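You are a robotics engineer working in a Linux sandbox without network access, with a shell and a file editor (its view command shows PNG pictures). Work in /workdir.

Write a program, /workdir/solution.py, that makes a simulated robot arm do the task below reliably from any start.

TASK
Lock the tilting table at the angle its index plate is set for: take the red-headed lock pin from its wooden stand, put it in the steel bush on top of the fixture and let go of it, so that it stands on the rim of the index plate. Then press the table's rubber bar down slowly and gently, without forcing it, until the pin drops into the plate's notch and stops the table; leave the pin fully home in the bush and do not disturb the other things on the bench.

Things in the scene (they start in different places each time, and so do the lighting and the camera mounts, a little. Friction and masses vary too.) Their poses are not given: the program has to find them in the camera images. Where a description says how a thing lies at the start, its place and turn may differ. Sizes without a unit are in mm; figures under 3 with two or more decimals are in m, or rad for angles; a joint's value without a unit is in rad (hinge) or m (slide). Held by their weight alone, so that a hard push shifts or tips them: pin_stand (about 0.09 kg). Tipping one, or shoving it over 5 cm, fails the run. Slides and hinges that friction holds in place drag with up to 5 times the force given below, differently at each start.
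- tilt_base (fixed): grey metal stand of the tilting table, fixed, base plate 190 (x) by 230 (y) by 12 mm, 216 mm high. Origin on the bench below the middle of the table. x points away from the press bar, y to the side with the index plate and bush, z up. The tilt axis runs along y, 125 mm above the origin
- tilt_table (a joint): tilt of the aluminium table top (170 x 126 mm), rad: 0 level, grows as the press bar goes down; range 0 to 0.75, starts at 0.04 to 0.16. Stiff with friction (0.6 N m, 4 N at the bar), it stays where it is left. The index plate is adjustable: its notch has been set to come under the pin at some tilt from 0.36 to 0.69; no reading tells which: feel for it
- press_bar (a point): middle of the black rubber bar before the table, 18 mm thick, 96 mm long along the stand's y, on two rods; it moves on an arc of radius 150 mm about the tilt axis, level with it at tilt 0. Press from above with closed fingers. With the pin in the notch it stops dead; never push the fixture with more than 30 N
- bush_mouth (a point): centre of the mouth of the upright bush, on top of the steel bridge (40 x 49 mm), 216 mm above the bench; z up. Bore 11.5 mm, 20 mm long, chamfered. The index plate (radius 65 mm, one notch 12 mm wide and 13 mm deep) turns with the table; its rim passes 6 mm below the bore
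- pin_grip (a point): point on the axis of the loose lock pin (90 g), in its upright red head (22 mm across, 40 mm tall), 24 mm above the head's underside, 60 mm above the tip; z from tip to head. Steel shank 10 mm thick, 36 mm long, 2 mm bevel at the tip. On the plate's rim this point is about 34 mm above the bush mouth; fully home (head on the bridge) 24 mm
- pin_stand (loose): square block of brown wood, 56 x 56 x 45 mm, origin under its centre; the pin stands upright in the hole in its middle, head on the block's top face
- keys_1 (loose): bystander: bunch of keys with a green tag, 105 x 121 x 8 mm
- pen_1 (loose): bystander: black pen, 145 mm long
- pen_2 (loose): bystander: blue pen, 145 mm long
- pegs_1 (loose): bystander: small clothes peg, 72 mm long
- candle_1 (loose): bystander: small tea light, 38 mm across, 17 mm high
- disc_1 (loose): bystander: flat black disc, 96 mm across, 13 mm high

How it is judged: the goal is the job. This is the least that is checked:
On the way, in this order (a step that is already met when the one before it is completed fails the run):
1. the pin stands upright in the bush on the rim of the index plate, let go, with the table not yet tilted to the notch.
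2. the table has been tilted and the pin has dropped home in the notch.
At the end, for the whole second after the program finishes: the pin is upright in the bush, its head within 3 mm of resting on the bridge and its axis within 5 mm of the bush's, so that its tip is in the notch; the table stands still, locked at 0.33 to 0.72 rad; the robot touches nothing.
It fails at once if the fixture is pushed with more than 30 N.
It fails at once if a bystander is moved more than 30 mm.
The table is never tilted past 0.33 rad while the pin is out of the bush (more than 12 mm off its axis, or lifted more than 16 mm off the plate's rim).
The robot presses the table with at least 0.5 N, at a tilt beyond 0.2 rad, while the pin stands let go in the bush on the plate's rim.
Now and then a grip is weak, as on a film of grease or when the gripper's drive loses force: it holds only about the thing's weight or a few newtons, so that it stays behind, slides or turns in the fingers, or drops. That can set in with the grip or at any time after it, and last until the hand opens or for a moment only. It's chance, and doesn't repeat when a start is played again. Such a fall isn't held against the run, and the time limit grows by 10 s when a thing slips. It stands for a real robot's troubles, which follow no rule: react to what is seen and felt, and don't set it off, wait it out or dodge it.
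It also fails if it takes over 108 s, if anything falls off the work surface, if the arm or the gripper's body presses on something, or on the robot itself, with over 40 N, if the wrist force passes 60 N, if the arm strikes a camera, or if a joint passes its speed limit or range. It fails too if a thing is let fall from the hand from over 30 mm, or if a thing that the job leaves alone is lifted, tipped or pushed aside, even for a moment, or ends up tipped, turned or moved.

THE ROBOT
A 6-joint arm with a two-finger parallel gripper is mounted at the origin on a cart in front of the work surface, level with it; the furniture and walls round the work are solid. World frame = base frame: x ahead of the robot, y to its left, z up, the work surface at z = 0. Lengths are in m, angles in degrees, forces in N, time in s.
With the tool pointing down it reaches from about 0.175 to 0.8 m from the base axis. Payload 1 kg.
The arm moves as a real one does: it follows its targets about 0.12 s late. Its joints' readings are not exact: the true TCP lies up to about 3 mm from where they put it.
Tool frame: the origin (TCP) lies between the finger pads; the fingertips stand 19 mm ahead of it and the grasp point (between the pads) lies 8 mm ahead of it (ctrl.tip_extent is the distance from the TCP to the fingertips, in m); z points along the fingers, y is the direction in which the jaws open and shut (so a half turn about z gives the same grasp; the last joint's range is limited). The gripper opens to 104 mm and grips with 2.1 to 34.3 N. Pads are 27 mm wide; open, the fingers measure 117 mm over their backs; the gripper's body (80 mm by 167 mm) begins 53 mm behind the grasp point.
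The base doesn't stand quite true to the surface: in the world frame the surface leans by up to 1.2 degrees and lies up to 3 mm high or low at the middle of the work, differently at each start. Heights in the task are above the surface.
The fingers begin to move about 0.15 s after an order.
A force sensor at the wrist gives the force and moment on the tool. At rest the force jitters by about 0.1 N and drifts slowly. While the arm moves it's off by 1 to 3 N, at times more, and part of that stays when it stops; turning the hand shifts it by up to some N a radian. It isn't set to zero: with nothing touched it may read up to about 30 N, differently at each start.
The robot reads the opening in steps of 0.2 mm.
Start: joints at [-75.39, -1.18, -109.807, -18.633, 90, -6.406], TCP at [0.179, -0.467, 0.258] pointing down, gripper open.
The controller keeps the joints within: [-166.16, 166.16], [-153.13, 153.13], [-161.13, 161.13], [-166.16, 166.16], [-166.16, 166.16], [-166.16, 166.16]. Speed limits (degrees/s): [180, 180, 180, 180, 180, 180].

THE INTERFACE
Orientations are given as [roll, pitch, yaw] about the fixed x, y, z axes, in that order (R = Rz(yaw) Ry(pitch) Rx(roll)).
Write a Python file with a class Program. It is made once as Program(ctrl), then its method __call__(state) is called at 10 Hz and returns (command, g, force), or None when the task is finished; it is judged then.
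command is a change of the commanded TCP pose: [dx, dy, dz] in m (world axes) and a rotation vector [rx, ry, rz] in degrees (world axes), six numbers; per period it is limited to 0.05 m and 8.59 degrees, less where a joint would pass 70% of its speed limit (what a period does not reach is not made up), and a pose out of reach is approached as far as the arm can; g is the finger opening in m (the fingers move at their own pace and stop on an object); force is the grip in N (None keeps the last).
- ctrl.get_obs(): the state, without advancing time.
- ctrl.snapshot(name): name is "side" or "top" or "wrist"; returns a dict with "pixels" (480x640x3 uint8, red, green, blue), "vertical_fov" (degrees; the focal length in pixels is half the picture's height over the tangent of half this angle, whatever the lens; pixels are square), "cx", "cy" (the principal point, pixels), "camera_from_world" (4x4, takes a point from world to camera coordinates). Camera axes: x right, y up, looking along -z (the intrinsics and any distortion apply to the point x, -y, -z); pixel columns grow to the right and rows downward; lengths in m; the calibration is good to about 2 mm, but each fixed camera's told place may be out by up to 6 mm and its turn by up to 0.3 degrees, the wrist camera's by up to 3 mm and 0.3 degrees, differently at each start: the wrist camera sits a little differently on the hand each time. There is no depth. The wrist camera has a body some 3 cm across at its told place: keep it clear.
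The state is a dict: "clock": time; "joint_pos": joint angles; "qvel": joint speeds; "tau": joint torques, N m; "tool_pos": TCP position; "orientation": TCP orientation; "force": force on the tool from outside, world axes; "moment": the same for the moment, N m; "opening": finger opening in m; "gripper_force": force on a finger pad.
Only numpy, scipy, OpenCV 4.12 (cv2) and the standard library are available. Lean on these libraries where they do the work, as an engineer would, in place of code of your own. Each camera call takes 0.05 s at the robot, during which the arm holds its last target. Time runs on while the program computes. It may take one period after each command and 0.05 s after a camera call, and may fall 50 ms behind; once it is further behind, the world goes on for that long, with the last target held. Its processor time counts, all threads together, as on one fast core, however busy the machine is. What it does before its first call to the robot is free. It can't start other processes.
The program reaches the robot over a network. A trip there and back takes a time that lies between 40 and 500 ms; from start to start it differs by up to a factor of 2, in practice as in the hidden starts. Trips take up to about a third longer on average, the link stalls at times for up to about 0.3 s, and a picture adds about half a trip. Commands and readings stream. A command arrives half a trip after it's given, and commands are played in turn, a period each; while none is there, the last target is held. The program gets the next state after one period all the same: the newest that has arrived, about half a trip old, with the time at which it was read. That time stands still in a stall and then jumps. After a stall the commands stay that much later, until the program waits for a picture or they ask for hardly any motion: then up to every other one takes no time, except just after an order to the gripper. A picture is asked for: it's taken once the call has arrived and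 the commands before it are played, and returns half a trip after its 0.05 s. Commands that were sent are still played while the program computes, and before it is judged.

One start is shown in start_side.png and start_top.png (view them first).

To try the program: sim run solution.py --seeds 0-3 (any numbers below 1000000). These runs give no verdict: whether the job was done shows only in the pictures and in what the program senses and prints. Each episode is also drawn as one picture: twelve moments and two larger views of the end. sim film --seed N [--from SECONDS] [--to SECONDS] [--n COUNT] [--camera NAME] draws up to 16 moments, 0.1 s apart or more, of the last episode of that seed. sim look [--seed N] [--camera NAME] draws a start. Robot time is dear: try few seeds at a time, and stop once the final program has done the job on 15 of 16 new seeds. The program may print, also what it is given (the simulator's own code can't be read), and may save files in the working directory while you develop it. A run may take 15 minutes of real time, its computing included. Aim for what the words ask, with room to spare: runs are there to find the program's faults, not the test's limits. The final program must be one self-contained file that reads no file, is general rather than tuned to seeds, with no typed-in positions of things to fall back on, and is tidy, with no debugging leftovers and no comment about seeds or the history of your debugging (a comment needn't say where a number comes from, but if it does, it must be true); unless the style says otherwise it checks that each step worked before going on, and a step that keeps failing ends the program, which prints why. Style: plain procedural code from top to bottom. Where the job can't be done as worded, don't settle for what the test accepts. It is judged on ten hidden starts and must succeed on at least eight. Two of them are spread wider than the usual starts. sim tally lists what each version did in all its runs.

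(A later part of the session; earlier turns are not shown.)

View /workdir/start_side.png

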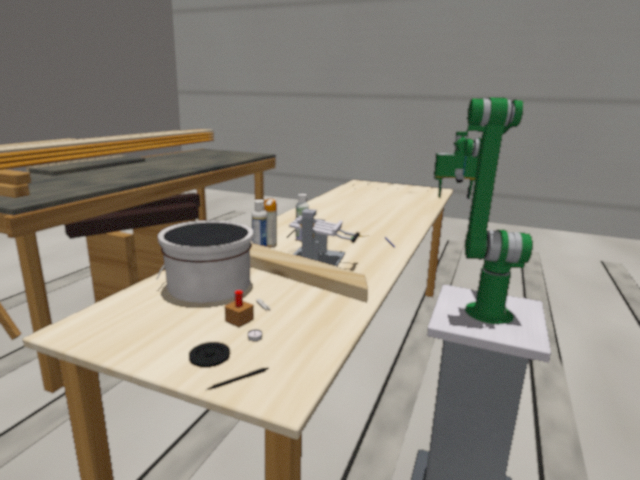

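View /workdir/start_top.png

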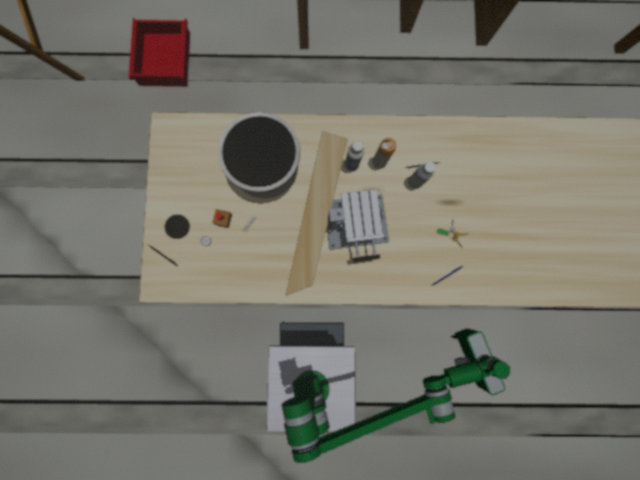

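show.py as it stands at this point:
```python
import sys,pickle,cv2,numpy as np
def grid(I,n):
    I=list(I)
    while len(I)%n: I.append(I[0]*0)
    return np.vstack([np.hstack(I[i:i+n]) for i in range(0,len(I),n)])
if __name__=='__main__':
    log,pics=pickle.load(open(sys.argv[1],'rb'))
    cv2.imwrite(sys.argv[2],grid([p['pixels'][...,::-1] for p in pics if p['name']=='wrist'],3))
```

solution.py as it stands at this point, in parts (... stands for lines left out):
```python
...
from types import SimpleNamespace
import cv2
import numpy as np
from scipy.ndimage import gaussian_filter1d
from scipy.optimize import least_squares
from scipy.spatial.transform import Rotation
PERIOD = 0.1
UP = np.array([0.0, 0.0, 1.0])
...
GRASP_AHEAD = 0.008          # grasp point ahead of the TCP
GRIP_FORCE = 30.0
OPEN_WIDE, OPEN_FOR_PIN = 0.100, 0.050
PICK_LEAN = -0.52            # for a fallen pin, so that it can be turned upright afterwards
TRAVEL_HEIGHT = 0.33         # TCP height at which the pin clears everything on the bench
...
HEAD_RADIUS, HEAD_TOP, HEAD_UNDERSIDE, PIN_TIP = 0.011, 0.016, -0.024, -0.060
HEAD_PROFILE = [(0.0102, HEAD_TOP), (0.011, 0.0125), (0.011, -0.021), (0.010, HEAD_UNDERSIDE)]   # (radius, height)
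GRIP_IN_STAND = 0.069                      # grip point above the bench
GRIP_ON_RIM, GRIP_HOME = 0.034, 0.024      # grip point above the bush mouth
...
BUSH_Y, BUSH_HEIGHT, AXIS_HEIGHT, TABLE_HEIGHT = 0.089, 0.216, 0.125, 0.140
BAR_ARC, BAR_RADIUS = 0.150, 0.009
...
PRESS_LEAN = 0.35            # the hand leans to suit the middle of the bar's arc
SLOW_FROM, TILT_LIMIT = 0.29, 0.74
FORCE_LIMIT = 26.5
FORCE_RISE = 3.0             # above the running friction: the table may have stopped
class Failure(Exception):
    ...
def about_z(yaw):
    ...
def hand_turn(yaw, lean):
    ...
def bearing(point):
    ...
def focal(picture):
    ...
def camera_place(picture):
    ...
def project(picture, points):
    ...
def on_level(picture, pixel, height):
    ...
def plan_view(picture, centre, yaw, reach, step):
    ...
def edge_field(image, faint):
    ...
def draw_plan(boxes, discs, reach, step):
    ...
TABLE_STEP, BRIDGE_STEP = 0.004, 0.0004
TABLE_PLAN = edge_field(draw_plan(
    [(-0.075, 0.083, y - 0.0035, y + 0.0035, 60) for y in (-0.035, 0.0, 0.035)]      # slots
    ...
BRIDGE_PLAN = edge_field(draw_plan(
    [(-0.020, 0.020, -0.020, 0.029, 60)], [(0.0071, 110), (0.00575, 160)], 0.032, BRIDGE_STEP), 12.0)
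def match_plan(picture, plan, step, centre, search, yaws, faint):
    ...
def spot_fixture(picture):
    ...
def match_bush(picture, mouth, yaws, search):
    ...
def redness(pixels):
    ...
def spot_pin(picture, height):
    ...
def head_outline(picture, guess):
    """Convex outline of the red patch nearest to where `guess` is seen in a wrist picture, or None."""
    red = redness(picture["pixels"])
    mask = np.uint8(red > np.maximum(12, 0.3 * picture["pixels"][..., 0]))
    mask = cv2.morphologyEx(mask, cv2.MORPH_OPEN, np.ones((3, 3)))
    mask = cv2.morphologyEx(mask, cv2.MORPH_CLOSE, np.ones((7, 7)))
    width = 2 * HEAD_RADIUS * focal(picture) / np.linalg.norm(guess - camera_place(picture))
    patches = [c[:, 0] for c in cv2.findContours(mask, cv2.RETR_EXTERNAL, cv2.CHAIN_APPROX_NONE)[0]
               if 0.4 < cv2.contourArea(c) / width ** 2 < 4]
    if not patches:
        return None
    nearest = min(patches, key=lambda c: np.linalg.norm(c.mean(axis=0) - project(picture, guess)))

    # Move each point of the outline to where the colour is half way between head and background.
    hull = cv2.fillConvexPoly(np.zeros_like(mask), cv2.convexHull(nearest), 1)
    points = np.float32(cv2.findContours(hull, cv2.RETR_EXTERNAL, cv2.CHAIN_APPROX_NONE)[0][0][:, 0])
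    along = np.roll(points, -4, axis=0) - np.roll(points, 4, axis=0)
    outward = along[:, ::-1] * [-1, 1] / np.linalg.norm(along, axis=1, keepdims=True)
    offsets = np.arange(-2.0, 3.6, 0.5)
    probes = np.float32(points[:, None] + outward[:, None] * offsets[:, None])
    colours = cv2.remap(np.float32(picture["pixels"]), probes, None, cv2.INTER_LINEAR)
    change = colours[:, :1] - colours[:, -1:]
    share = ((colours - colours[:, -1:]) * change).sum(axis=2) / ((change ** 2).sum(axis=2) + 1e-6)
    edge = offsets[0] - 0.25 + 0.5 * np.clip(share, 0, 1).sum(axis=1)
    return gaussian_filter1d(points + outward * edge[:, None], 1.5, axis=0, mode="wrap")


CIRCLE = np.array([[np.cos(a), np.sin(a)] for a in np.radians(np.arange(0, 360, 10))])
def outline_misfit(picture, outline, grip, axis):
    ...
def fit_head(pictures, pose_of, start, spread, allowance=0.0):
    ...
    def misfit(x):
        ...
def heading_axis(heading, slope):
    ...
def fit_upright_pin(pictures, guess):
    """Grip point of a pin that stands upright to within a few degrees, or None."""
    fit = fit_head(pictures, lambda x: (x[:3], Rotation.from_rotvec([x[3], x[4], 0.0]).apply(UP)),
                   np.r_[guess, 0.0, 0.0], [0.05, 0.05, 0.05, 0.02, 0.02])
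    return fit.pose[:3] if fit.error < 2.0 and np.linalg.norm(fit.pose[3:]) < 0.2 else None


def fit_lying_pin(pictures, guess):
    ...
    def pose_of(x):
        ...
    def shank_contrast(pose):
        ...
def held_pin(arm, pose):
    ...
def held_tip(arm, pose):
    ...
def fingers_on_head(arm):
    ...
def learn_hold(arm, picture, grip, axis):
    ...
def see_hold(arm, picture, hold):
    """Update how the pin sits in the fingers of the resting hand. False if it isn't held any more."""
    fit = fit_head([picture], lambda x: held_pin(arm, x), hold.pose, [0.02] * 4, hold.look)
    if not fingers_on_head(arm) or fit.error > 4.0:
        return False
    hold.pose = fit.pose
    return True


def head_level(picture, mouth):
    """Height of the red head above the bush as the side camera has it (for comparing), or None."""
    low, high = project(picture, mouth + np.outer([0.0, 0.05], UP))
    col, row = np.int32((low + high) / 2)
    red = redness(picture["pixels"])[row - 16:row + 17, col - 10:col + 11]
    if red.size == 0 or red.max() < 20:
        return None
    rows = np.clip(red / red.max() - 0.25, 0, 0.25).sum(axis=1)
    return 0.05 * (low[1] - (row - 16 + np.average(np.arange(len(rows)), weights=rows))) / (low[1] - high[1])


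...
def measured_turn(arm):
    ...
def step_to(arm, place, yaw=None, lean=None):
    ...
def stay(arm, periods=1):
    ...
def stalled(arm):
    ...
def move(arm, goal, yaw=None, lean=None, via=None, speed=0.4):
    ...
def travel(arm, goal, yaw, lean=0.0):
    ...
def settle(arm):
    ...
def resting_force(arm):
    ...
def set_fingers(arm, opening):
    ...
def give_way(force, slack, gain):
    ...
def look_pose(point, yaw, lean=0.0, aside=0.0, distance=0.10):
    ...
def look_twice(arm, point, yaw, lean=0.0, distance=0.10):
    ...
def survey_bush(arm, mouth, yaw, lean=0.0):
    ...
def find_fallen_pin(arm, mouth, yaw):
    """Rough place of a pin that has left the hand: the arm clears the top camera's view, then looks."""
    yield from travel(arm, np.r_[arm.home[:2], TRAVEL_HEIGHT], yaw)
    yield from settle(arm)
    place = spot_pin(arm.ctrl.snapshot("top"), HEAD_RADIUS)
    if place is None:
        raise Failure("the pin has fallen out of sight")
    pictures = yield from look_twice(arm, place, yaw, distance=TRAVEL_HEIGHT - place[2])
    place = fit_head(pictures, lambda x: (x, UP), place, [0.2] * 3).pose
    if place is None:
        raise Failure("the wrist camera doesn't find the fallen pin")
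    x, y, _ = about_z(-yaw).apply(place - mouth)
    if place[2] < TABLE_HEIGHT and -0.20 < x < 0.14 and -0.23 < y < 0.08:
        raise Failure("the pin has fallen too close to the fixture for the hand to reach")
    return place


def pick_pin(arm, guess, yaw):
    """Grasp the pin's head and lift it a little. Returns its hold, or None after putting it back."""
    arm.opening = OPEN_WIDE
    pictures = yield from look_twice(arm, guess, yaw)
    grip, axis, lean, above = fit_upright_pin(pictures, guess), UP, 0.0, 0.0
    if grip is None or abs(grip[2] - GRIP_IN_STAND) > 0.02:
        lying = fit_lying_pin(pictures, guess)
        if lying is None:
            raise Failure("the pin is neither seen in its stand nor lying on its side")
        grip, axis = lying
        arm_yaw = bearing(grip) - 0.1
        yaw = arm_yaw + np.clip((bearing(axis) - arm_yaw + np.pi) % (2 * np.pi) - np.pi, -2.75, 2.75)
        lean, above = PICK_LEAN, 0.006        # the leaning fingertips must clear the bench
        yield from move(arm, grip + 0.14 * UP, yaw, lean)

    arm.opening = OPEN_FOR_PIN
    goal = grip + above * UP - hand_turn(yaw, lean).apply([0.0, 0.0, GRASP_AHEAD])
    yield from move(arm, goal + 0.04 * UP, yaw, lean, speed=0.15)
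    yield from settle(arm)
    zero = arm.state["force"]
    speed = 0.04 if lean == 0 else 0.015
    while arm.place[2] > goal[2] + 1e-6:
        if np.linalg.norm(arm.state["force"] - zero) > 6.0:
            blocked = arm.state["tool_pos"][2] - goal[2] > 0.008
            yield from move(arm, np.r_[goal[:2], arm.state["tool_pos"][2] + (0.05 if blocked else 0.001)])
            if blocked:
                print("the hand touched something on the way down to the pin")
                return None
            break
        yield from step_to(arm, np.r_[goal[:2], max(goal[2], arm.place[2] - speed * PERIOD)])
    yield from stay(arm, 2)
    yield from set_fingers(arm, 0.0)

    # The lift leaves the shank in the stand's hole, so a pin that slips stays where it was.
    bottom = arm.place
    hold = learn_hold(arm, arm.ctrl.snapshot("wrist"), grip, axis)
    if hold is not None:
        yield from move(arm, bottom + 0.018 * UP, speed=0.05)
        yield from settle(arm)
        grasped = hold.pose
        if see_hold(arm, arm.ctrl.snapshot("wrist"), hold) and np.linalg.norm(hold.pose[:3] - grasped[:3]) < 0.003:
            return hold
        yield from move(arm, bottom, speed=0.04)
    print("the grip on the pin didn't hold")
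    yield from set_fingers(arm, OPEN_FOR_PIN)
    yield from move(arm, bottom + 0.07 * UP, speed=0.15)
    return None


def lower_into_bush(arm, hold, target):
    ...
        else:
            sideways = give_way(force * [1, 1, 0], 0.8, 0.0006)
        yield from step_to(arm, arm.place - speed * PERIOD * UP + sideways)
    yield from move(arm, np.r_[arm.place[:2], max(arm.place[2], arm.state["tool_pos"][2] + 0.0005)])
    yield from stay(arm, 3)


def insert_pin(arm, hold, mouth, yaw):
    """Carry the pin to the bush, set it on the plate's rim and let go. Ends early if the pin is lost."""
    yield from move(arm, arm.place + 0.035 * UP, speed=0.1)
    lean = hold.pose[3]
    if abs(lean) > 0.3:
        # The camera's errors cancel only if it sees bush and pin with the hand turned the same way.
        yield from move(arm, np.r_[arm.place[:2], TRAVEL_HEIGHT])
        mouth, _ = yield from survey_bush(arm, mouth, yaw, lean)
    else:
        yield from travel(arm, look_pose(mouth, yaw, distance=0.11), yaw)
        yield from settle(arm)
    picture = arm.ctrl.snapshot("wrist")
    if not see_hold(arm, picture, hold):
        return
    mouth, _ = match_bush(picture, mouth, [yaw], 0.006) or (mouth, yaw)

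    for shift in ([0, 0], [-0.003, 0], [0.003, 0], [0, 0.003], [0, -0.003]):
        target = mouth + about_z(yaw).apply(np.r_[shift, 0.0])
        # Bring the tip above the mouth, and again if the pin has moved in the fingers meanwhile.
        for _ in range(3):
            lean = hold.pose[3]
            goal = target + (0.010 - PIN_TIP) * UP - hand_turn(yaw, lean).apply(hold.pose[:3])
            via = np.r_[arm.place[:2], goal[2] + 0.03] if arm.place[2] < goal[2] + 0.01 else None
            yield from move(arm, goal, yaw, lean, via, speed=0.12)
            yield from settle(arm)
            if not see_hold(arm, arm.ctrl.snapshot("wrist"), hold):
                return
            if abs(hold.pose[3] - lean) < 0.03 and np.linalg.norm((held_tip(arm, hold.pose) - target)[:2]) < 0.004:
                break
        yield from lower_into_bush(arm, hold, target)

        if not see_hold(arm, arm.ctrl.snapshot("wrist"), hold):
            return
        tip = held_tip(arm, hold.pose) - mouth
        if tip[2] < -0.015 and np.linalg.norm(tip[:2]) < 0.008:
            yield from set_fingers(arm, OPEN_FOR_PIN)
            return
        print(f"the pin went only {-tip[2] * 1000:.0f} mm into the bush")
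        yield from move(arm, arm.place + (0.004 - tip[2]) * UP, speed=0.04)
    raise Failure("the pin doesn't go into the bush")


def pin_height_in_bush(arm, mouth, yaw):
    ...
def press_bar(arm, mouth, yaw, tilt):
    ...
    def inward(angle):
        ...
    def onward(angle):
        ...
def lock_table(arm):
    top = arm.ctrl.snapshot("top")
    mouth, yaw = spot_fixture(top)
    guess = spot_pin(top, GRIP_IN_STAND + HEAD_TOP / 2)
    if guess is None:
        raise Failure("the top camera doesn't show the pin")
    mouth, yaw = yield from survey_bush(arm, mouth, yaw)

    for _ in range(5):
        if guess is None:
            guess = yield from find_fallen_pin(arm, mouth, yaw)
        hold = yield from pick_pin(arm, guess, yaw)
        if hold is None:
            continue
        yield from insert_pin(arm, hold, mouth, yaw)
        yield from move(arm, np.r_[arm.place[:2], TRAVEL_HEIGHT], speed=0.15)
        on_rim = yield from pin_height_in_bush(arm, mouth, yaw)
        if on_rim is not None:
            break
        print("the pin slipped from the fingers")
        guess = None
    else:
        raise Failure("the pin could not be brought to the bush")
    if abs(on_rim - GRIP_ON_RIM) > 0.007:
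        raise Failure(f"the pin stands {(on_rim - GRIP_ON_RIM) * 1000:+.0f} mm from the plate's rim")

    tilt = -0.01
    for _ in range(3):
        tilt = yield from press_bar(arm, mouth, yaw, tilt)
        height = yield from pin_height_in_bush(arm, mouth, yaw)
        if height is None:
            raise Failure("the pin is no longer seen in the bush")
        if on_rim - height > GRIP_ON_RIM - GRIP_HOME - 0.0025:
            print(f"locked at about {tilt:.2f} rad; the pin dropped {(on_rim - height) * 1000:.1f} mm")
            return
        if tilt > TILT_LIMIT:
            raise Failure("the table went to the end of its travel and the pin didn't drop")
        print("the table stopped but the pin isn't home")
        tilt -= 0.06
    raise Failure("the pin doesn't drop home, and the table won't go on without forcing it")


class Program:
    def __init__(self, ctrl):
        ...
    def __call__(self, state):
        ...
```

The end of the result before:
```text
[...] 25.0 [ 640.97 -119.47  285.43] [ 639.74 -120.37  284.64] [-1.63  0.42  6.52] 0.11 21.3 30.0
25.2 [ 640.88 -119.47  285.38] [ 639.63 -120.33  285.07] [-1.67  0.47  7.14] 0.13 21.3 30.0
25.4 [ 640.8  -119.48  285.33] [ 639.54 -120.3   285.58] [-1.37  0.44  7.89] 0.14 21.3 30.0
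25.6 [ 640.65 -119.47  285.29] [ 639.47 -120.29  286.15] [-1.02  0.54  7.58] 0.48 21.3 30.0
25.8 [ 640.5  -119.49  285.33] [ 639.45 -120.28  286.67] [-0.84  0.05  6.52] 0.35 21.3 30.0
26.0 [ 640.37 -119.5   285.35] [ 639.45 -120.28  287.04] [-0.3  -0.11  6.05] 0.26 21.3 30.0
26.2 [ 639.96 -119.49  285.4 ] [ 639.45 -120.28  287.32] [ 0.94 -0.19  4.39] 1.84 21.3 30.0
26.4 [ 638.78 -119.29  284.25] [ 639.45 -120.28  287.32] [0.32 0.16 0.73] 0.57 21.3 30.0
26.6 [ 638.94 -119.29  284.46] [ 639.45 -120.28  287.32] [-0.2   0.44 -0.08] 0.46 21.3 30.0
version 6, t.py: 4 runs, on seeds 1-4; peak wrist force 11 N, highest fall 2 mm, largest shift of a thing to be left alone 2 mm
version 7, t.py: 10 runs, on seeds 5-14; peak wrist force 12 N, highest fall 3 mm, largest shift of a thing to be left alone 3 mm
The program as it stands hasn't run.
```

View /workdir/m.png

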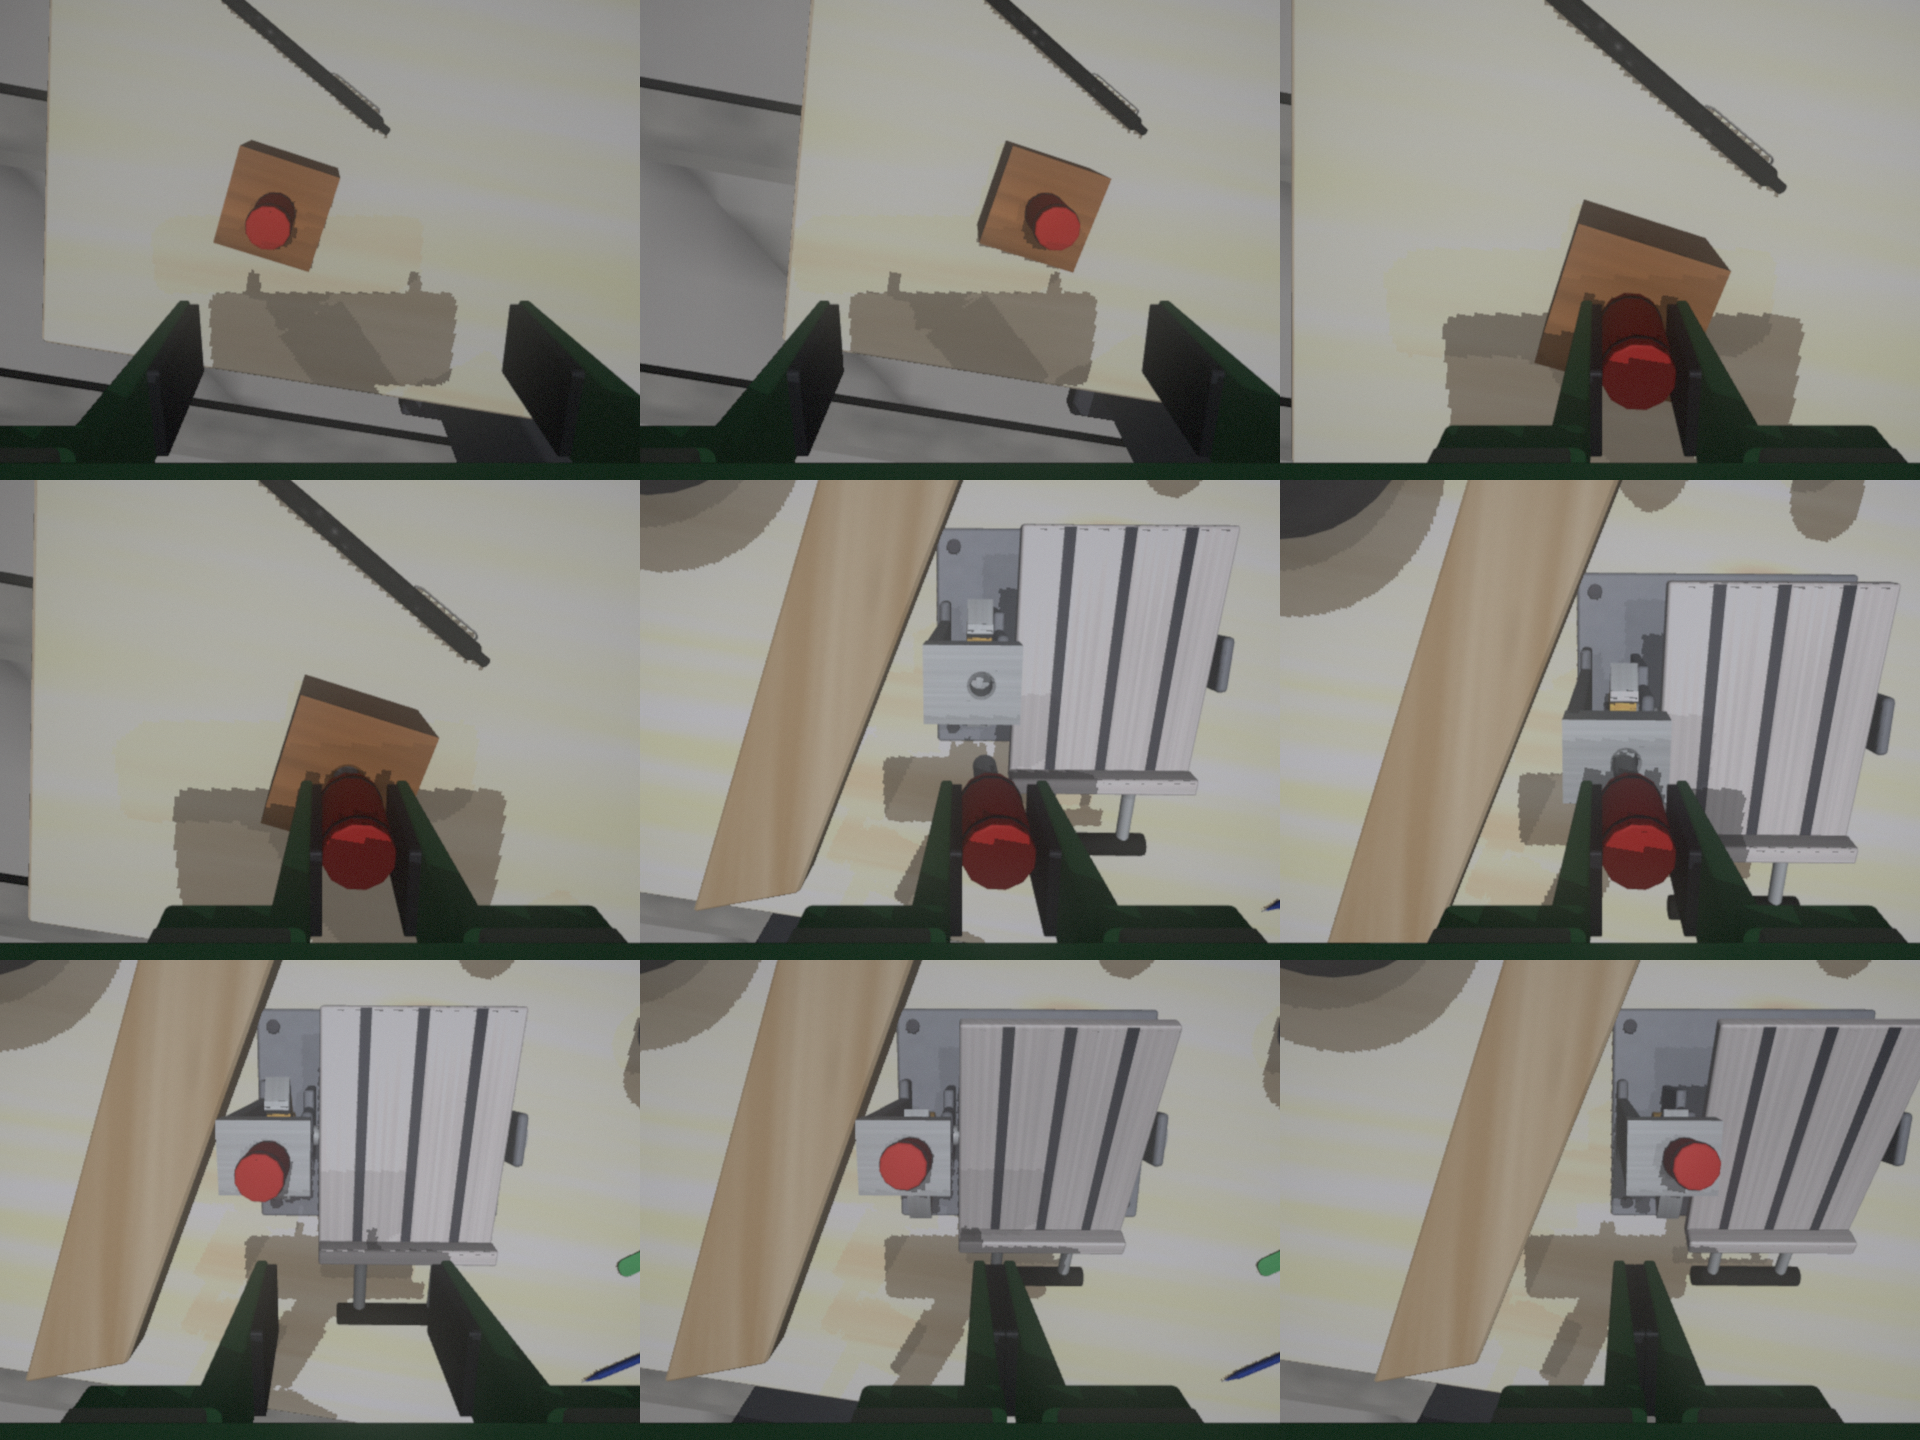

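```bash
cd /workdir; cat > ov.py <<'E'
import pickle,cv2,sys,numpy as np,solution as S
from show import grid
I=[];J=[]
l,P=pickle.load(open('d/r_8408.pkl','rb'));W=[p for p in P if p['name']=='wrist']
for p in W[2:7]+W[-2:]:
    o=S.head_outline(p,p['st']['tool_pos']-[0,0,.05]);c=o.mean(0).astype(int);sl=np.s_[c[1]-70:c[1]+70,c[0]-45:c[0]+45]
    v=cv2.resize(p['pixels'][sl][...,::-1],None,fx=3,fy=3,interpolation=cv2.INTER_CUBIC)
    for q in (o-c+[45,70]+.5)*3-.5: cv2.circle(v,tuple(q.round().astype(int)),0,(0,255,255))
    I.append(v);r=S.redness(p['pixels'])
    J.append(cv2.resize(cv2.applyColorMap(np.uint8(np.clip(r/(p['pixels'][...,0]+1.)*400,0,255))[sl],cv2.COLORMAP_JET),None,fx=3,fy=3,interpolation=0))
print(W[-1]['pixels'][180:190,405],W[2]['pixels'][190:208,274])
cv2.imwrite('a.png',grid(I+J,7))
E
python3 ov.py
```

View /workdir/a.png

```text
[[ 73  52  53]
 [ 70  47  47]
 [ 68  49  50]
 [ 65  53  55]
 [ 66  57  58]
 [ 72  51  54]
 [ 99  53  55]
 [132  54  56]
 [154  63  63]
 [162  69  68]] [[123  88  64]
 [114  79  59]
 [ 92  66  54]
 [ 64  46  39]
 [ 72  47  41]
 [ 75  48  43]
 [ 73  45  39]
 [ 72  42  37]
 [ 72  42  38]
 [ 74  43  39]
 [ 73  41  37]
 [ 71  40  33]
 [ 74  45  39]
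 [ 69  44  40]
 [ 64  47  40]
 [ 68  45  40]
 [ 84  47  41]
 [114  50  44]]
```

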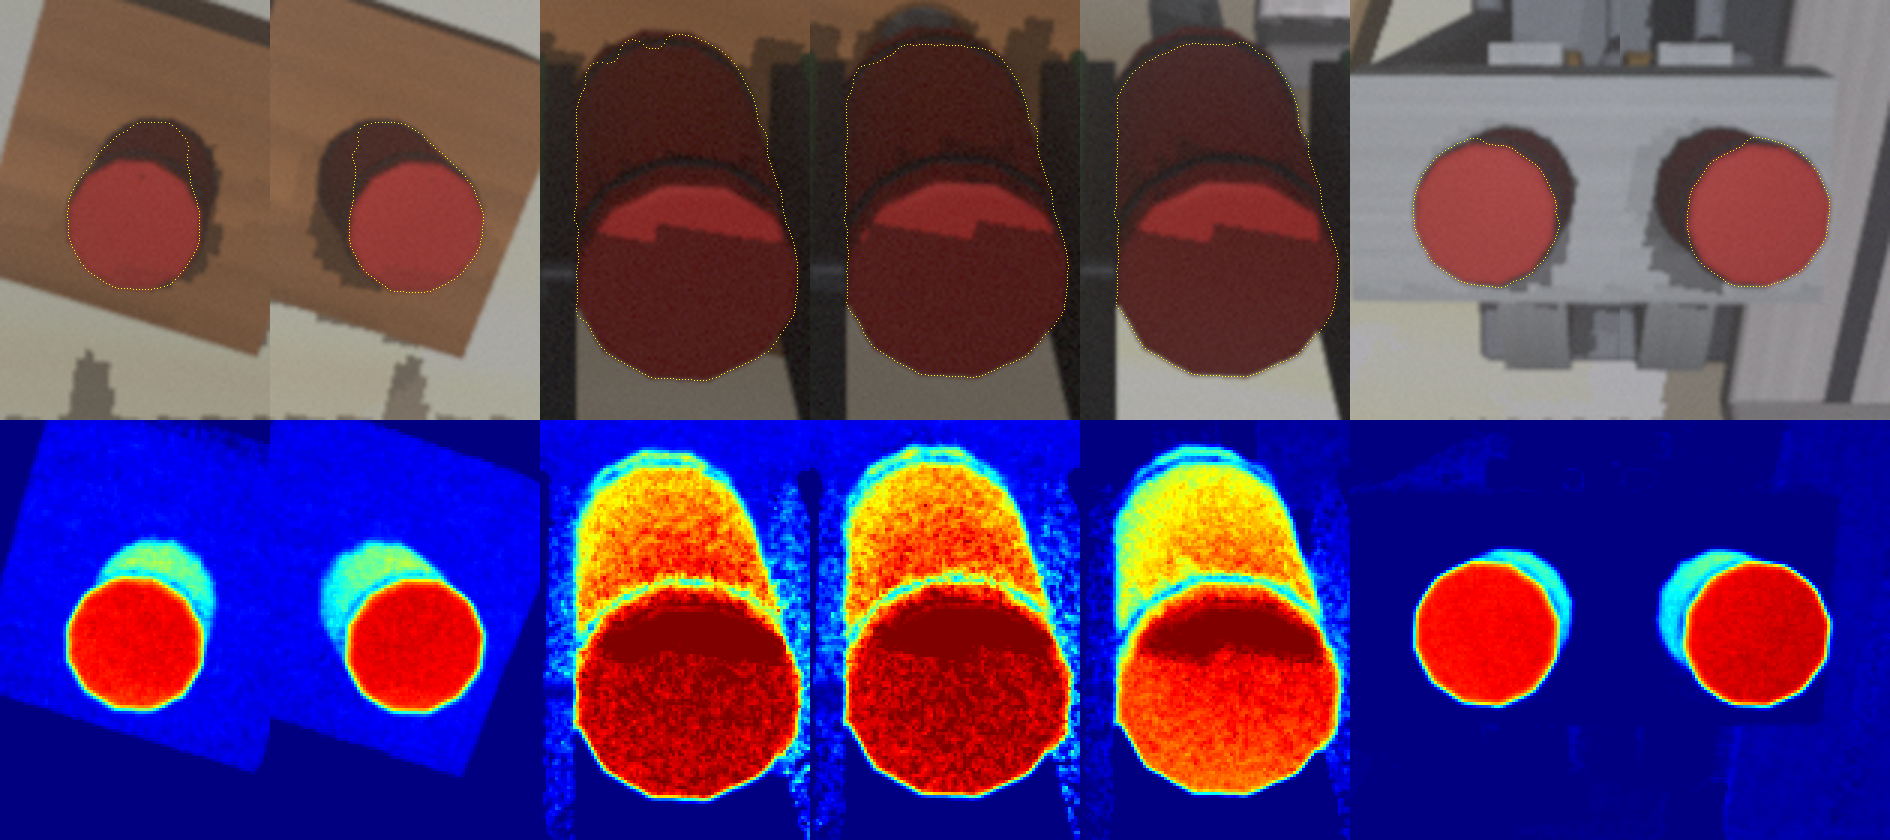

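```bash
cd /workdir; cp solution.py old.py; python3 - <<'E'
s=open('solution.py').read()
a='''    red = redness(picture["pixels"])
    mask = np.uint8(red > np.maximum(12, 0.3 * picture["pixels"][..., 0]))
'''
assert a in s
s=s.replace(a,'''    # Hue tells red from brown wood even where glare has greyed the head's shaded side.
    r, g, b = cv2.split(cv2.GaussianBlur(np.float32(picture["pixels"]), (0, 0), 1.0))
    mask = np.uint8((r - np.maximum(g, b) > np.maximum(6, 0.12 * r)) & (g - b < 0.27 * (r - b)))
''')
open('solution.py','w').write(s)
E
cat > rp.py <<'E'
import pickle,cv2,glob,numpy as np,solution,old
from types import SimpleNamespace as N
np.set_printoptions(precision=1,suppress=True,linewidth=220)
for f in sorted(glob.glob('d/r_*.pkl')):
  l,P=pickle.load(open(f,'rb'));W=[p for p in P if p['name']=='wrist']
  for S in (old,solution):
    def two(pics,g):
        r=S.fit_head(pics,lambda x:(x[:3],S.Rotation.from_rotvec([x[3],x[4],0]).apply(S.UP)),np.r_[g,0,0],[.05]*3+[.02]*2);return r
    g=S.spot_pin(P[0],.077);a=two(W[2:4],g);h=S.learn_hold(N(state=W[4]['st']),W[4],a.pose[:3],S.UP);T=[]
    for p in [None]+W[5:9]:
        if p: S.see_hold(N(state=p['st']),p,h)
        T.append(h.pose[0]-.06*h.pose[3])
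    m=S.spot_fixture(P[0])[0]+[0,0,.03];b=two(W[-4:-2],m);c=two(W[-2:],m)
    print(f[4:9],S.__name__[:3],'err %.2f %.2f %.2f'%(a.error,b.error,c.error),'drop %.1f'%(1e3*(b.pose[2]-c.pose[2])),a.pose[:3]*1e3,'tipx',np.array(T)*1e3,c.pose[3:]*57)
E
python3 rp.py; python3 ov.py
```

View /workdir/a.png

```text
10419 old err 0.45 0.40 0.40 drop 9.3 [433.3 438.6  67.5] tipx [-0.   0.1 -4.2 -0.4 -0.6] [-1.5  3.5]
10419 sol err 0.51 0.42 0.44 drop 9.4 [433.2 438.5  67.1] tipx [1.1 0.8 1.7 1.9 2.3] [-1.3  3.5]
12613 old err 0.50 0.50 0.44 drop 9.0 [371.5 375.1  63.1] tipx [ 0.1  0.6  0.2 -0.1 -0. ] [0.5 4.2]
12613 sol err 0.50 0.50 0.44 drop 9.0 [371.5 375.   63.4] tipx [0.3 1.6 0.7 0.1 0. ] [0.6 4.1]
18954 old err 0.35 0.27 0.33 drop 9.0 [563.2 279.9  69.9] tipx [-0.9 -0.5 -1.2 -0.6 -0.5] [0.7 4.8]
18954 sol err 0.38 0.36 0.33 drop 8.7 [563.2 279.9  70. ] tipx [-0.7  0.1 -0.3 -0.2 -0. ] [0.7 4.5]
2416. old err 0.43 0.37 0.37 drop 9.2 [528.5 310.2  70.1] tipx [-1.9 -1.8 -1.8 -1.9 -1.6] [-1.3  4.8]
2416. sol err 0.38 0.40 0.56 drop 8.3 [528.5 310.3  70.2] tipx [-1.7 -1.1 -1.4 -1.8 -1.4] [-1.   4.5]
323.p old err 0.60 0.90 0.60 drop 9.0 [535.3 402.   70.3] tipx [-0.2 -0.2 -0.4 -0.4 -0.9] [-1.3  4.6]
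323.p sol err 0.56 0.84 0.66 drop 8.7 [535.4 402.   70.3] tipx [-0.2  0.1 -0.1 -0.1 -0.7] [-1.2  4.3]
3712. old err 0.45 0.56 0.51 drop 9.0 [556.1 220.9  72.1] tipx [ 0.1  0.4  0.4  0.1 -0. ] [1.1 4.7]
3712. sol err 0.46 0.55 0.50 drop 9.0 [556.1 220.9  72.1] tipx [0.2 0.6 0.5 0.1 0.1] [1.  4.6]
4035. old err 0.55 0.48 0.54 drop 9.0 [559.2 216.1  72.4] tipx [-0.4 -0.3 -0.7 -0.4 -0.4] [0.6 4.7]
4035. sol err 0.58 0.55 0.61 drop 8.6 [559.2 216.1  72.5] tipx [-0.2  0.1 -0.1 -0.2 -0.1] [0.5 4.4]
4513. old err 0.32 0.27 0.46 drop 8.5 [382.7 466.6  78.3] tipx [ 0.3  0.1  0.2 -0.1 -0.3] [1.4 3.3]
4513. sol err 0.35 0.39 0.57 drop 7.9 [382.8 466.6  78.5] tipx [ 0.6  0.8  0.7  0.3 -0. ] [1.4 2.9]
5409. old err 0.33 0.24 0.35 drop 9.2 [423.5 370.3  74.6] tipx [-2.6 -2.7 -2.8 -3.  -2.6] [1.2 5.1]
5409. sol err 0.37 0.25 0.36 drop 9.1 [423.5 370.3  74.7] tipx [-2.5 -2.7 -2.6 -2.8 -2.3] [1.2 5.1]
626.p old err 0.65 0.67 0.60 drop 8.8 [477.7 354.4  74. ] tipx [0.4 0.3 0.4 0.4 0.3] [1.3 3.9]
626.p sol err 0.67 0.64 0.69 drop 8.7 [477.7 354.4  74. ] tipx [0.4 0.7 0.7 0.6 0.4] [1.2 3.8]
6577. old err 0.60 0.52 0.50 drop 8.4 [391.1 384.7  68.1] tipx [0.3 0.8 0.3 0.2 0.2] [0.1 3.3]
6577. sol err 0.67 0.54 0.55 drop 8.2 [391.2 384.7  68.5] tipx [0.6 1.5 0.8 0.5 0.4] [0.1 3.2]
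7617. old err 0.36 0.32 0.47 drop 8.7 [544.  336.5  71.5] tipx [0.3 0.4 0.4 0.4 0.1] [0.1 3.1]
7617. sol err 0.39 0.41 0.56 drop 8.5 [544.  336.5  71.6] tipx [0.7 1.  1.  0.8 0.5] [0.1 2.6]
8385. old err 0.53 0.49 0.31 drop 8.7 [464.1 379.5  79.1] tipx [ 0.3  0.1  0.1  0.2 -0.3] [1.7 3.8]
8385. sol err 0.61 0.55 0.32 drop 8.7 [464.1 379.6  79.6] tipx [0.6 0.5 0.4 0.5 0.1] [1.7 3.6]
8408. old err 1.57 1.40 2.39 drop 8.7 [436.9 499.7  69.6] tipx [-0.9 -3.  -3.6 -3.7 -3.6] [-4.1 11.6]
8408. sol err 0.49 0.42 0.40 drop 9.4 [436.8 499.7  68.1] tipx [-0.5  0.4  1.2  1.5  1.9] [-1.3  5. ]
8448. old err 0.39 0.33 0.35 drop 9.2 [602.3 273.2  74.5] tipx [0.1 0.5 0.2 0.2 0.3] [0.4 5. ]
8448. sol err 0.46 0.33 0.39 drop 9.2 [602.3 273.2  74.5] tipx [0.1 0.9 0.5 0.3 0.7] [0.5 4.9]
[[ 73  52  53]
 [ 70  47  47]
 [ 68  49  50]
 [ 65  53  55]
 [ 66  57  58]
 [ 72  51  54]
 [ 99  53  55]
 [132  54  56]
 [154  63  63]
 [162  69  68]] [[123  88  64]
 [114  79  59]
 [ 92  66  54]
 [ 64  46  39]
 [ 72  47  41]
 [ 75  48  43]
 [ 73  45  39]
 [ 72  42  37]
 [ 72  42  38]
 [ 74  43  39]
 [ 73  41  37]
 [ 71  40  33]
 [ 74  45  39]
 [ 69  44  40]
 [ 64  47  40]
 [ 68  45  40]
 [ 84  47  41]
 [114  50  44]]
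```

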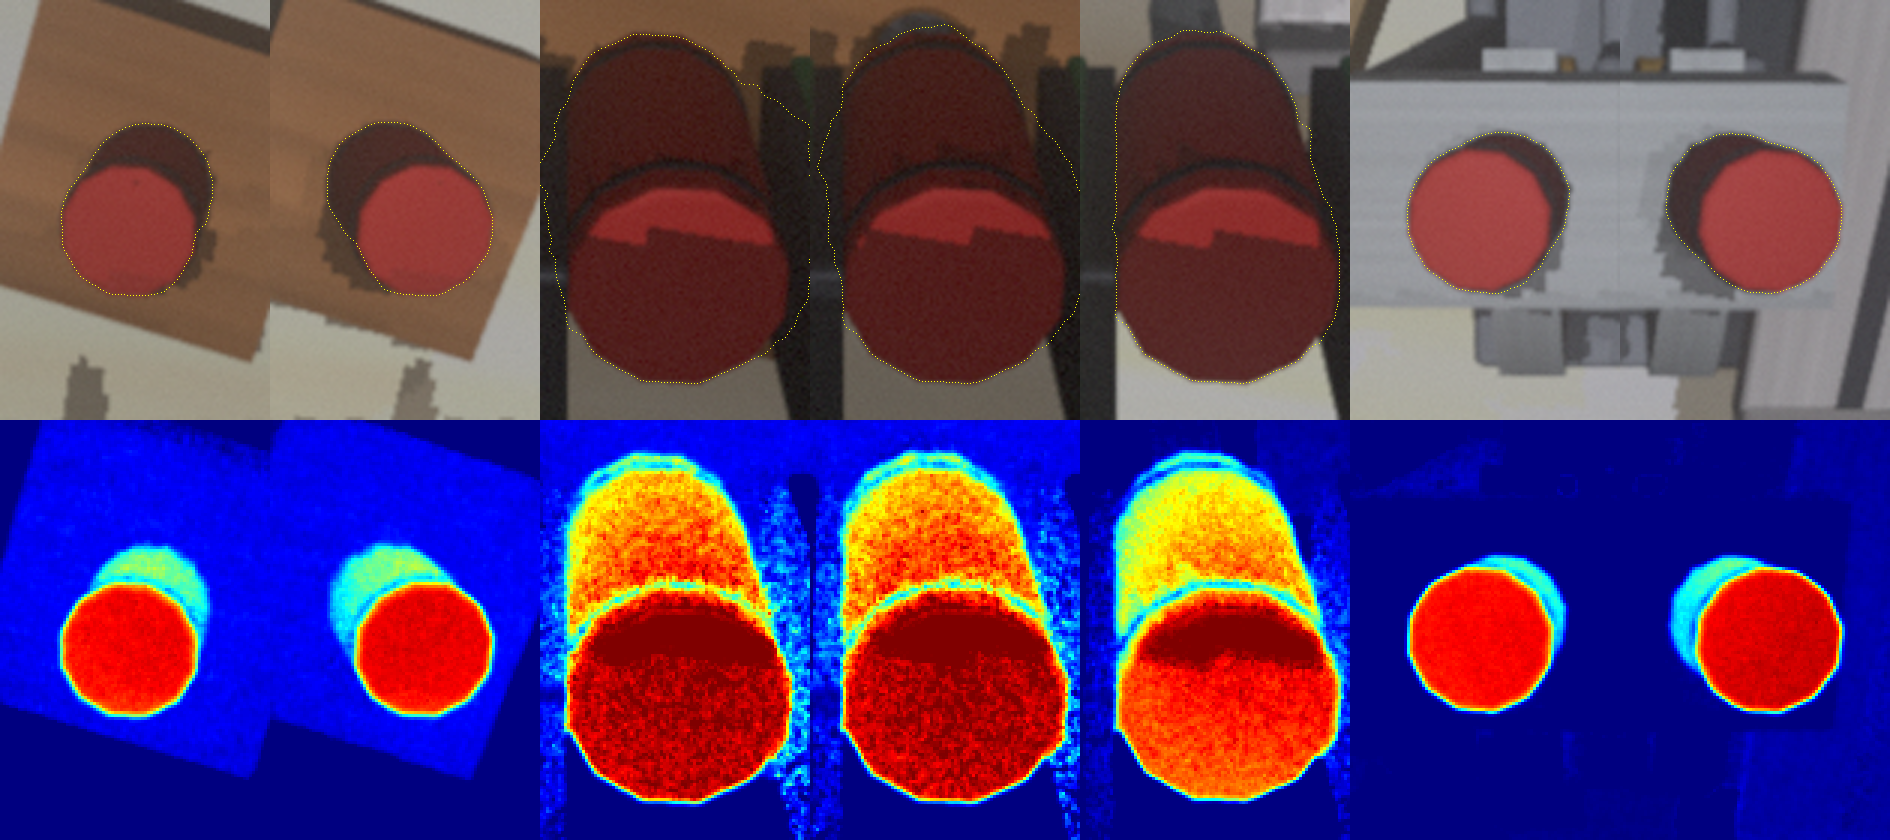

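```bash
cd /workdir; sed -i 's/np.maximum(6, 0.12 \* r)/np.maximum(12, 0.16 * r)/; s/np.float32(picture\["pixels"\]), (0, 0), 1.0))/np.float32(picture["pixels"]), (0, 0), 0.7))/' solution.py; python3 rp.py | grep sol; python3 ov.py >/dev/null
```

View /workdir/a.png

```text
10419 sol err 0.50 0.38 0.42 drop 9.4 [433.2 438.5  67.1] tipx [-0.   0.1  0.1 -0.1 -0. ] [-1.3  3.6]
12613 sol err 0.49 0.50 0.45 drop 9.1 [371.5 375.   63.1] tipx [ 0.2  0.6  0.4 -0.1 -0.1] [0.6 4.1]
18954 sol err 0.37 0.27 0.32 drop 8.9 [563.2 279.9  69.9] tipx [-0.8 -0.3 -0.6 -0.5 -0.4] [0.7 4.7]
2416. sol err 0.38 0.37 0.42 drop 9.0 [528.5 310.3  70. ] tipx [-1.9 -1.8 -1.5 -1.9 -1.6] [-1.1  4.7]
323.p sol err 0.56 0.88 0.61 drop 8.7 [535.4 402.   70.3] tipx [-0.2 -0.1 -0.2 -0.2 -0.8] [-1.3  4.4]
3712. sol err 0.44 0.55 0.51 drop 9.0 [556.1 220.9  72.1] tipx [ 0.1  0.4  0.4  0.  -0. ] [1.  4.7]
4035. sol err 0.57 0.50 0.54 drop 8.8 [559.2 216.1  72.5] tipx [-0.3  0.  -0.3 -0.3 -0.3] [0.6 4.6]
4513. sol err 0.33 0.30 0.48 drop 8.3 [382.8 466.6  78.4] tipx [ 0.4  0.2  0.3 -0.  -0.4] [1.4 3.2]
5409. sol err 0.34 0.24 0.35 drop 9.2 [423.5 370.3  74.7] tipx [-2.5 -2.8 -2.7 -3.  -2.4] [1.2 5.1]
626.p sol err 0.67 0.66 0.63 drop 8.7 [477.7 354.5  74. ] tipx [0.4 0.4 0.5 0.4 0.3] [1.3 3.9]
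6577. sol err 0.67 0.51 0.52 drop 8.3 [391.2 384.7  68.5] tipx [0.5 1.1 0.6 0.4 0.3] [0.1 3.3]
7617. sol err 0.39 0.37 0.51 drop 8.6 [544.  336.5  71.5] tipx [0.6 0.7 0.7 0.7 0.3] [0.1 2.8]
8385. sol err 0.59 0.52 0.30 drop 8.8 [464.1 379.6  79.5] tipx [ 0.5  0.2  0.3  0.4 -0.1] [1.7 3.7]
8408. sol err 0.48 0.42 0.37 drop 9.3 [436.9 499.7  68.1] tipx [-0.8 -0.3 -0.8 -1.4 -0.8] [-1.5  5.2]
8448. sol err 0.41 0.33 0.35 drop 9.2 [602.3 273.2  74.5] tipx [0.1 0.4 0.2 0.2 0.5] [0.4 5. ]
```

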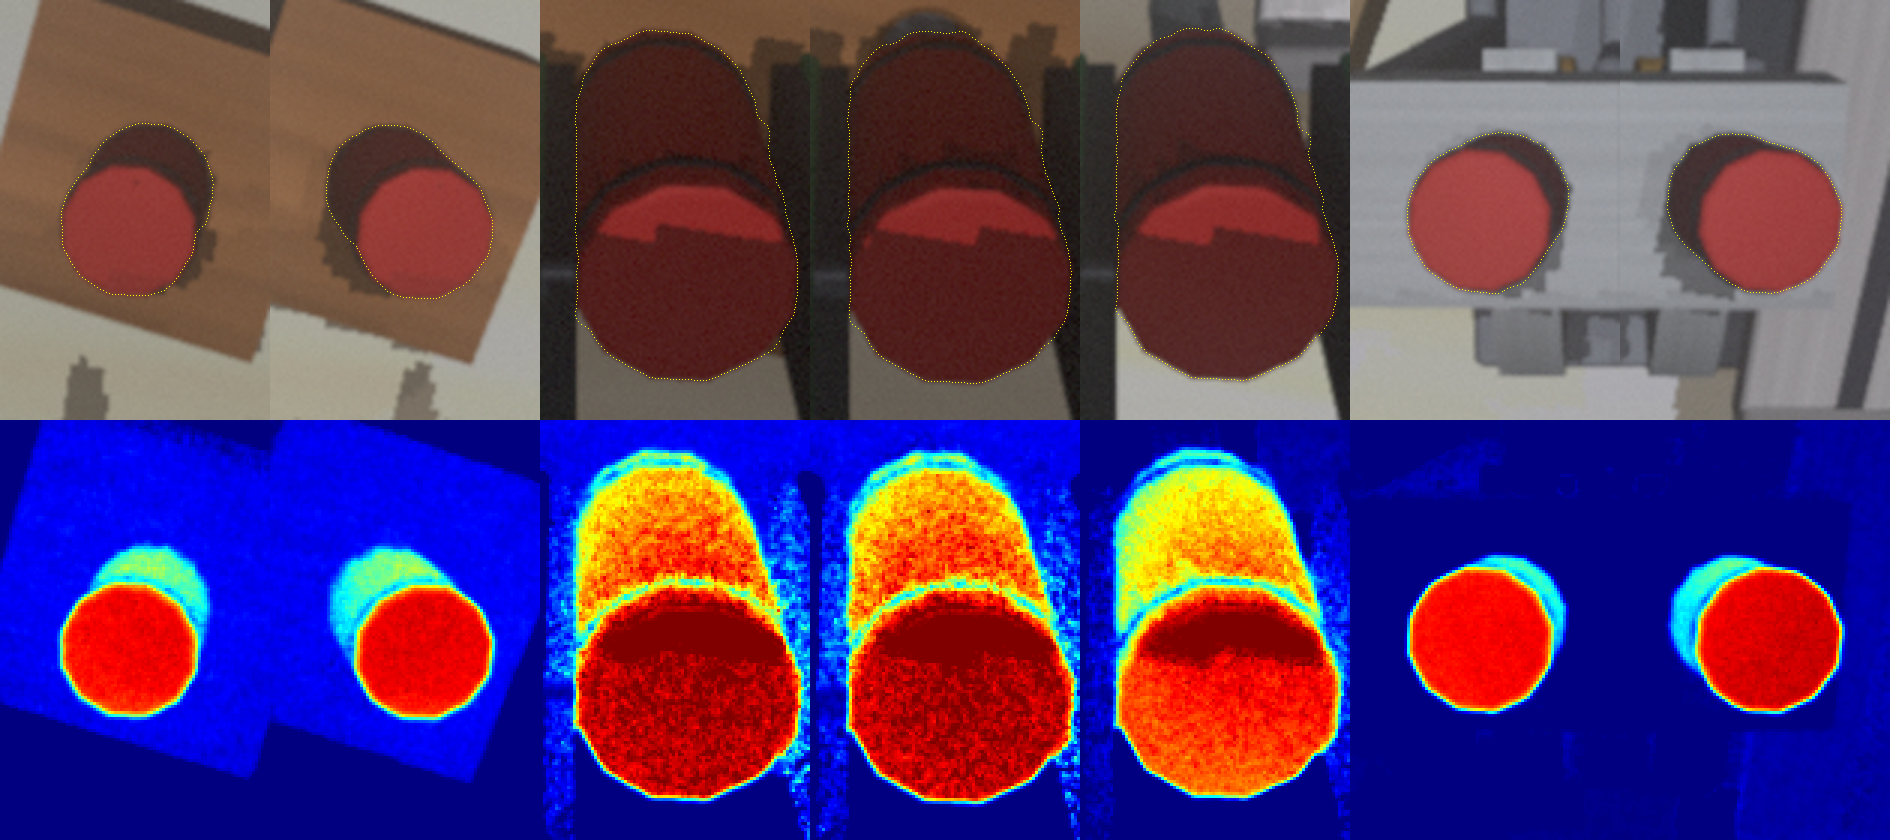

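```bash
cd /workdir; python3 - <<'E'
s=open('solution.py').read()
def sub(a,b):
    global s
    assert a in s,a
    s=s.replace(a,b)
sub("fit.error < 2.0 and np.linalg.norm(fit.pose[3:]) < 0.2","fit.error < 3.0 and np.linalg.norm(fit.pose[3:]) < 0.3")
sub("GRIP_HOME - 0.0025","GRIP_HOME - 0.003")
sub('''and let go. Ends early if the pin is lost."""''','''and let go.

    Returns False if the pin was lost on the way; one that slips over the mouth may be in the bush.
    """''')
sub('''    if not see_hold(arm, picture, hold):
        return
''','''    if not see_hold(arm, picture, hold):
        return False
''')
sub('''hold):
                return
''','''hold):
                return True
''')
sub('''hold):
            return
''','''hold):
            return True
''')
sub('''OPEN_FOR_PIN)
            return
''','''OPEN_FOR_PIN)
            return True
''')
sub('''        yield from insert_pin(arm, hold, mouth, yaw)
        yield from move(arm, np.r_[arm.place[:2], TRAVEL_HEIGHT], speed=0.15)
        on_rim = yield from pin_height_in_bush(arm, mouth, yaw)
        if on_rim is not None:
            break
''','''        if (yield from insert_pin(arm, hold, mouth, yaw)):
            yield from move(arm, np.r_[arm.place[:2], TRAVEL_HEIGHT], speed=0.15)
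            on_rim = yield from pin_height_in_bush(arm, mouth, yaw)
            if on_rim is not None:
                break
''')
sub('''    """Rough place of a pin that has left the hand: the arm clears the top camera's view, then looks."""
    yield from travel(arm, np.r_[arm.home[:2], TRAVEL_HEIGHT], yaw)
    yield from settle(arm)
    place = spot_pin(arm.ctrl.snapshot("top"), HEAD_RADIUS)
    if place is None:
        raise Failure("the pin has fallen out of sight")
''','''    """Rough place of a pin that has left the hand, once it lies still."""
    arm.opening = OPEN_WIDE
    place = None
    for _ in range(12):
        before, place = place, spot_pin(arm.ctrl.snapshot("top"), HEAD_RADIUS)
        if place is None:
            yield from travel(arm, np.r_[arm.home[:2], TRAVEL_HEIGHT], yaw)     # out of the camera's way
        elif before is not None and np.linalg.norm(place - before) < 0.006:
            break
        yield from stay(arm, 3)
    else:
        raise Failure("the pin has fallen out of sight or doesn't come to rest")
''')
open('solution.py','w').write(s)
E
cat > inj.py <<'E'

_Q=Program
class Program(_Q):
    n=0
    def __call__(s,st):
        r=_Q.__call__(s,st)
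        if r is not None and G['ph']=='insert_pin':
            s.n+=1
            if N0<=s.n<N0+3:
                print('INJECT',st['tool_pos']); r=(r[0],0.028,r[2])
        return r
E
(cat solution.py dbg.py inj.py; echo N0=14) > t.py; sim run t.py --seeds 3 > o2.txt; grep -v -e '^ *match' o2.txt
```

```text
seed 3: stopped at 108.01 s: out of time (108.01 s, 0.77 s of it while the program computed)
  peaks (forces smoothed over 0.04 s; joint_speed as a share of its limit): {'wrist_N': 16.53, 'joint_speed': 0.68}
  printed:
    tag 7617
    4.5 survey_bush (array([ 0.6558, -0.1443,  0.2167]), np.float64(0.043633231299858244))
         fit [544.0564 336.4487  71.5298   8.5894 -19.7523] 0.37
         fit [ 0.2745  0.4203  7.1687 -2.5953] 0.65
         fit [0.8113 0.2792 6.1836 3.4768] 0.21
    13.8 pick_pin [0.0008 0.0003 0.0062 0.0035]
    INJECT [0.5444 0.3344 0.1658]
    INJECT [0.5448 0.3317 0.1792]
    INJECT [0.545  0.3278 0.1936]
         fit None inf
    18.3 insert_pin False
    the pin slipped from the fingers
         fit [572.7632 239.7118  83.5535] 5.54
    22.8 find_fallen_pin [0.5728 0.2397 0.0836]
         fit [ 564.5643  235.6195   14.3753 1145.7889   62.818 ] 0.82
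         fit [  564.0425   238.9529    10.9856 -1602.1249    -1.6633] 0.49
         fit [ 564.0492  238.8359   10.9771 1541.6105  -10.859 ] 0.50
         fit [ 564.0492  238.8359   10.9771 1541.6827  -10.8545] 0.50
    the hand touched something on the way down to the pin
    32.2 pick_pin None
         fit [ 564.6315  235.6988   14.4829 1133.647    66.5435] 0.81
         fit [  564.043    238.9611    10.8874 -1603.2234    -8.4092] 0.48
         fit [ 564.0508  238.8417   10.8801 1541.1388   -6.2104] 0.48
         fit [ 564.0508  238.8417   10.8802 1541.2134   -6.1992] 0.48
    the hand touched something on the way down to the pin
    43.1 pick_pin None
         fit [ 564.6743  235.7331   14.6713 1129.9705   66.1411] 0.81
         fit [  564.0694   238.9735    11.0078 -1603.9468    -7.5222] 0.50
         fit [ 564.0771  238.8551   10.9983 1540.3175   -6.2712] 0.50
         fit [ 564.0771  238.8551   10.9983 1540.3869   -6.2607] 0.50
         fit [   5.106     0.5567   18.9696 1060.5865] 0.68
         fit [   5.013     0.5113   19.3398 1066.2767] 0.28
    56.0 pick_pin [0.005  0.0005 0.0193 1.0663]
    62.9 survey_bush (array([ 0.6549, -0.1442,  0.2161]), np.float64(0.043633231299858244))
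         fit [   4.3524    1.7612   19.787  1073.6083] 0.30
         fit [   4.3387    0.6813   20.7834 1089.1973] 0.34
    74.5 lower_into_bush None
          tip [  0.267    0.083  -28.4028] maxF before rim [0.9    0.7001 0.5573] end [ 0.2714 -0.5148  5.9293]
         fit [   4.3232    0.6209   20.9851 1095.2768] 0.32
    75.4 insert_pin True
         fit [ 655.6174 -144.1062  251.9924    5.418   -22.342 ] 0.37
    79.6 pin_height_in_bush 0.03529703812269311
         head_level 0.03900882814365018 82.1
         head_level 0.03936947742242404 93.0
         head_level 0.028879402337046934 105.6
    106.7 press_bar 0.631385898834937
seed 3 drawn, picture: /workdir/pics/film_24_3.png
1 run
```

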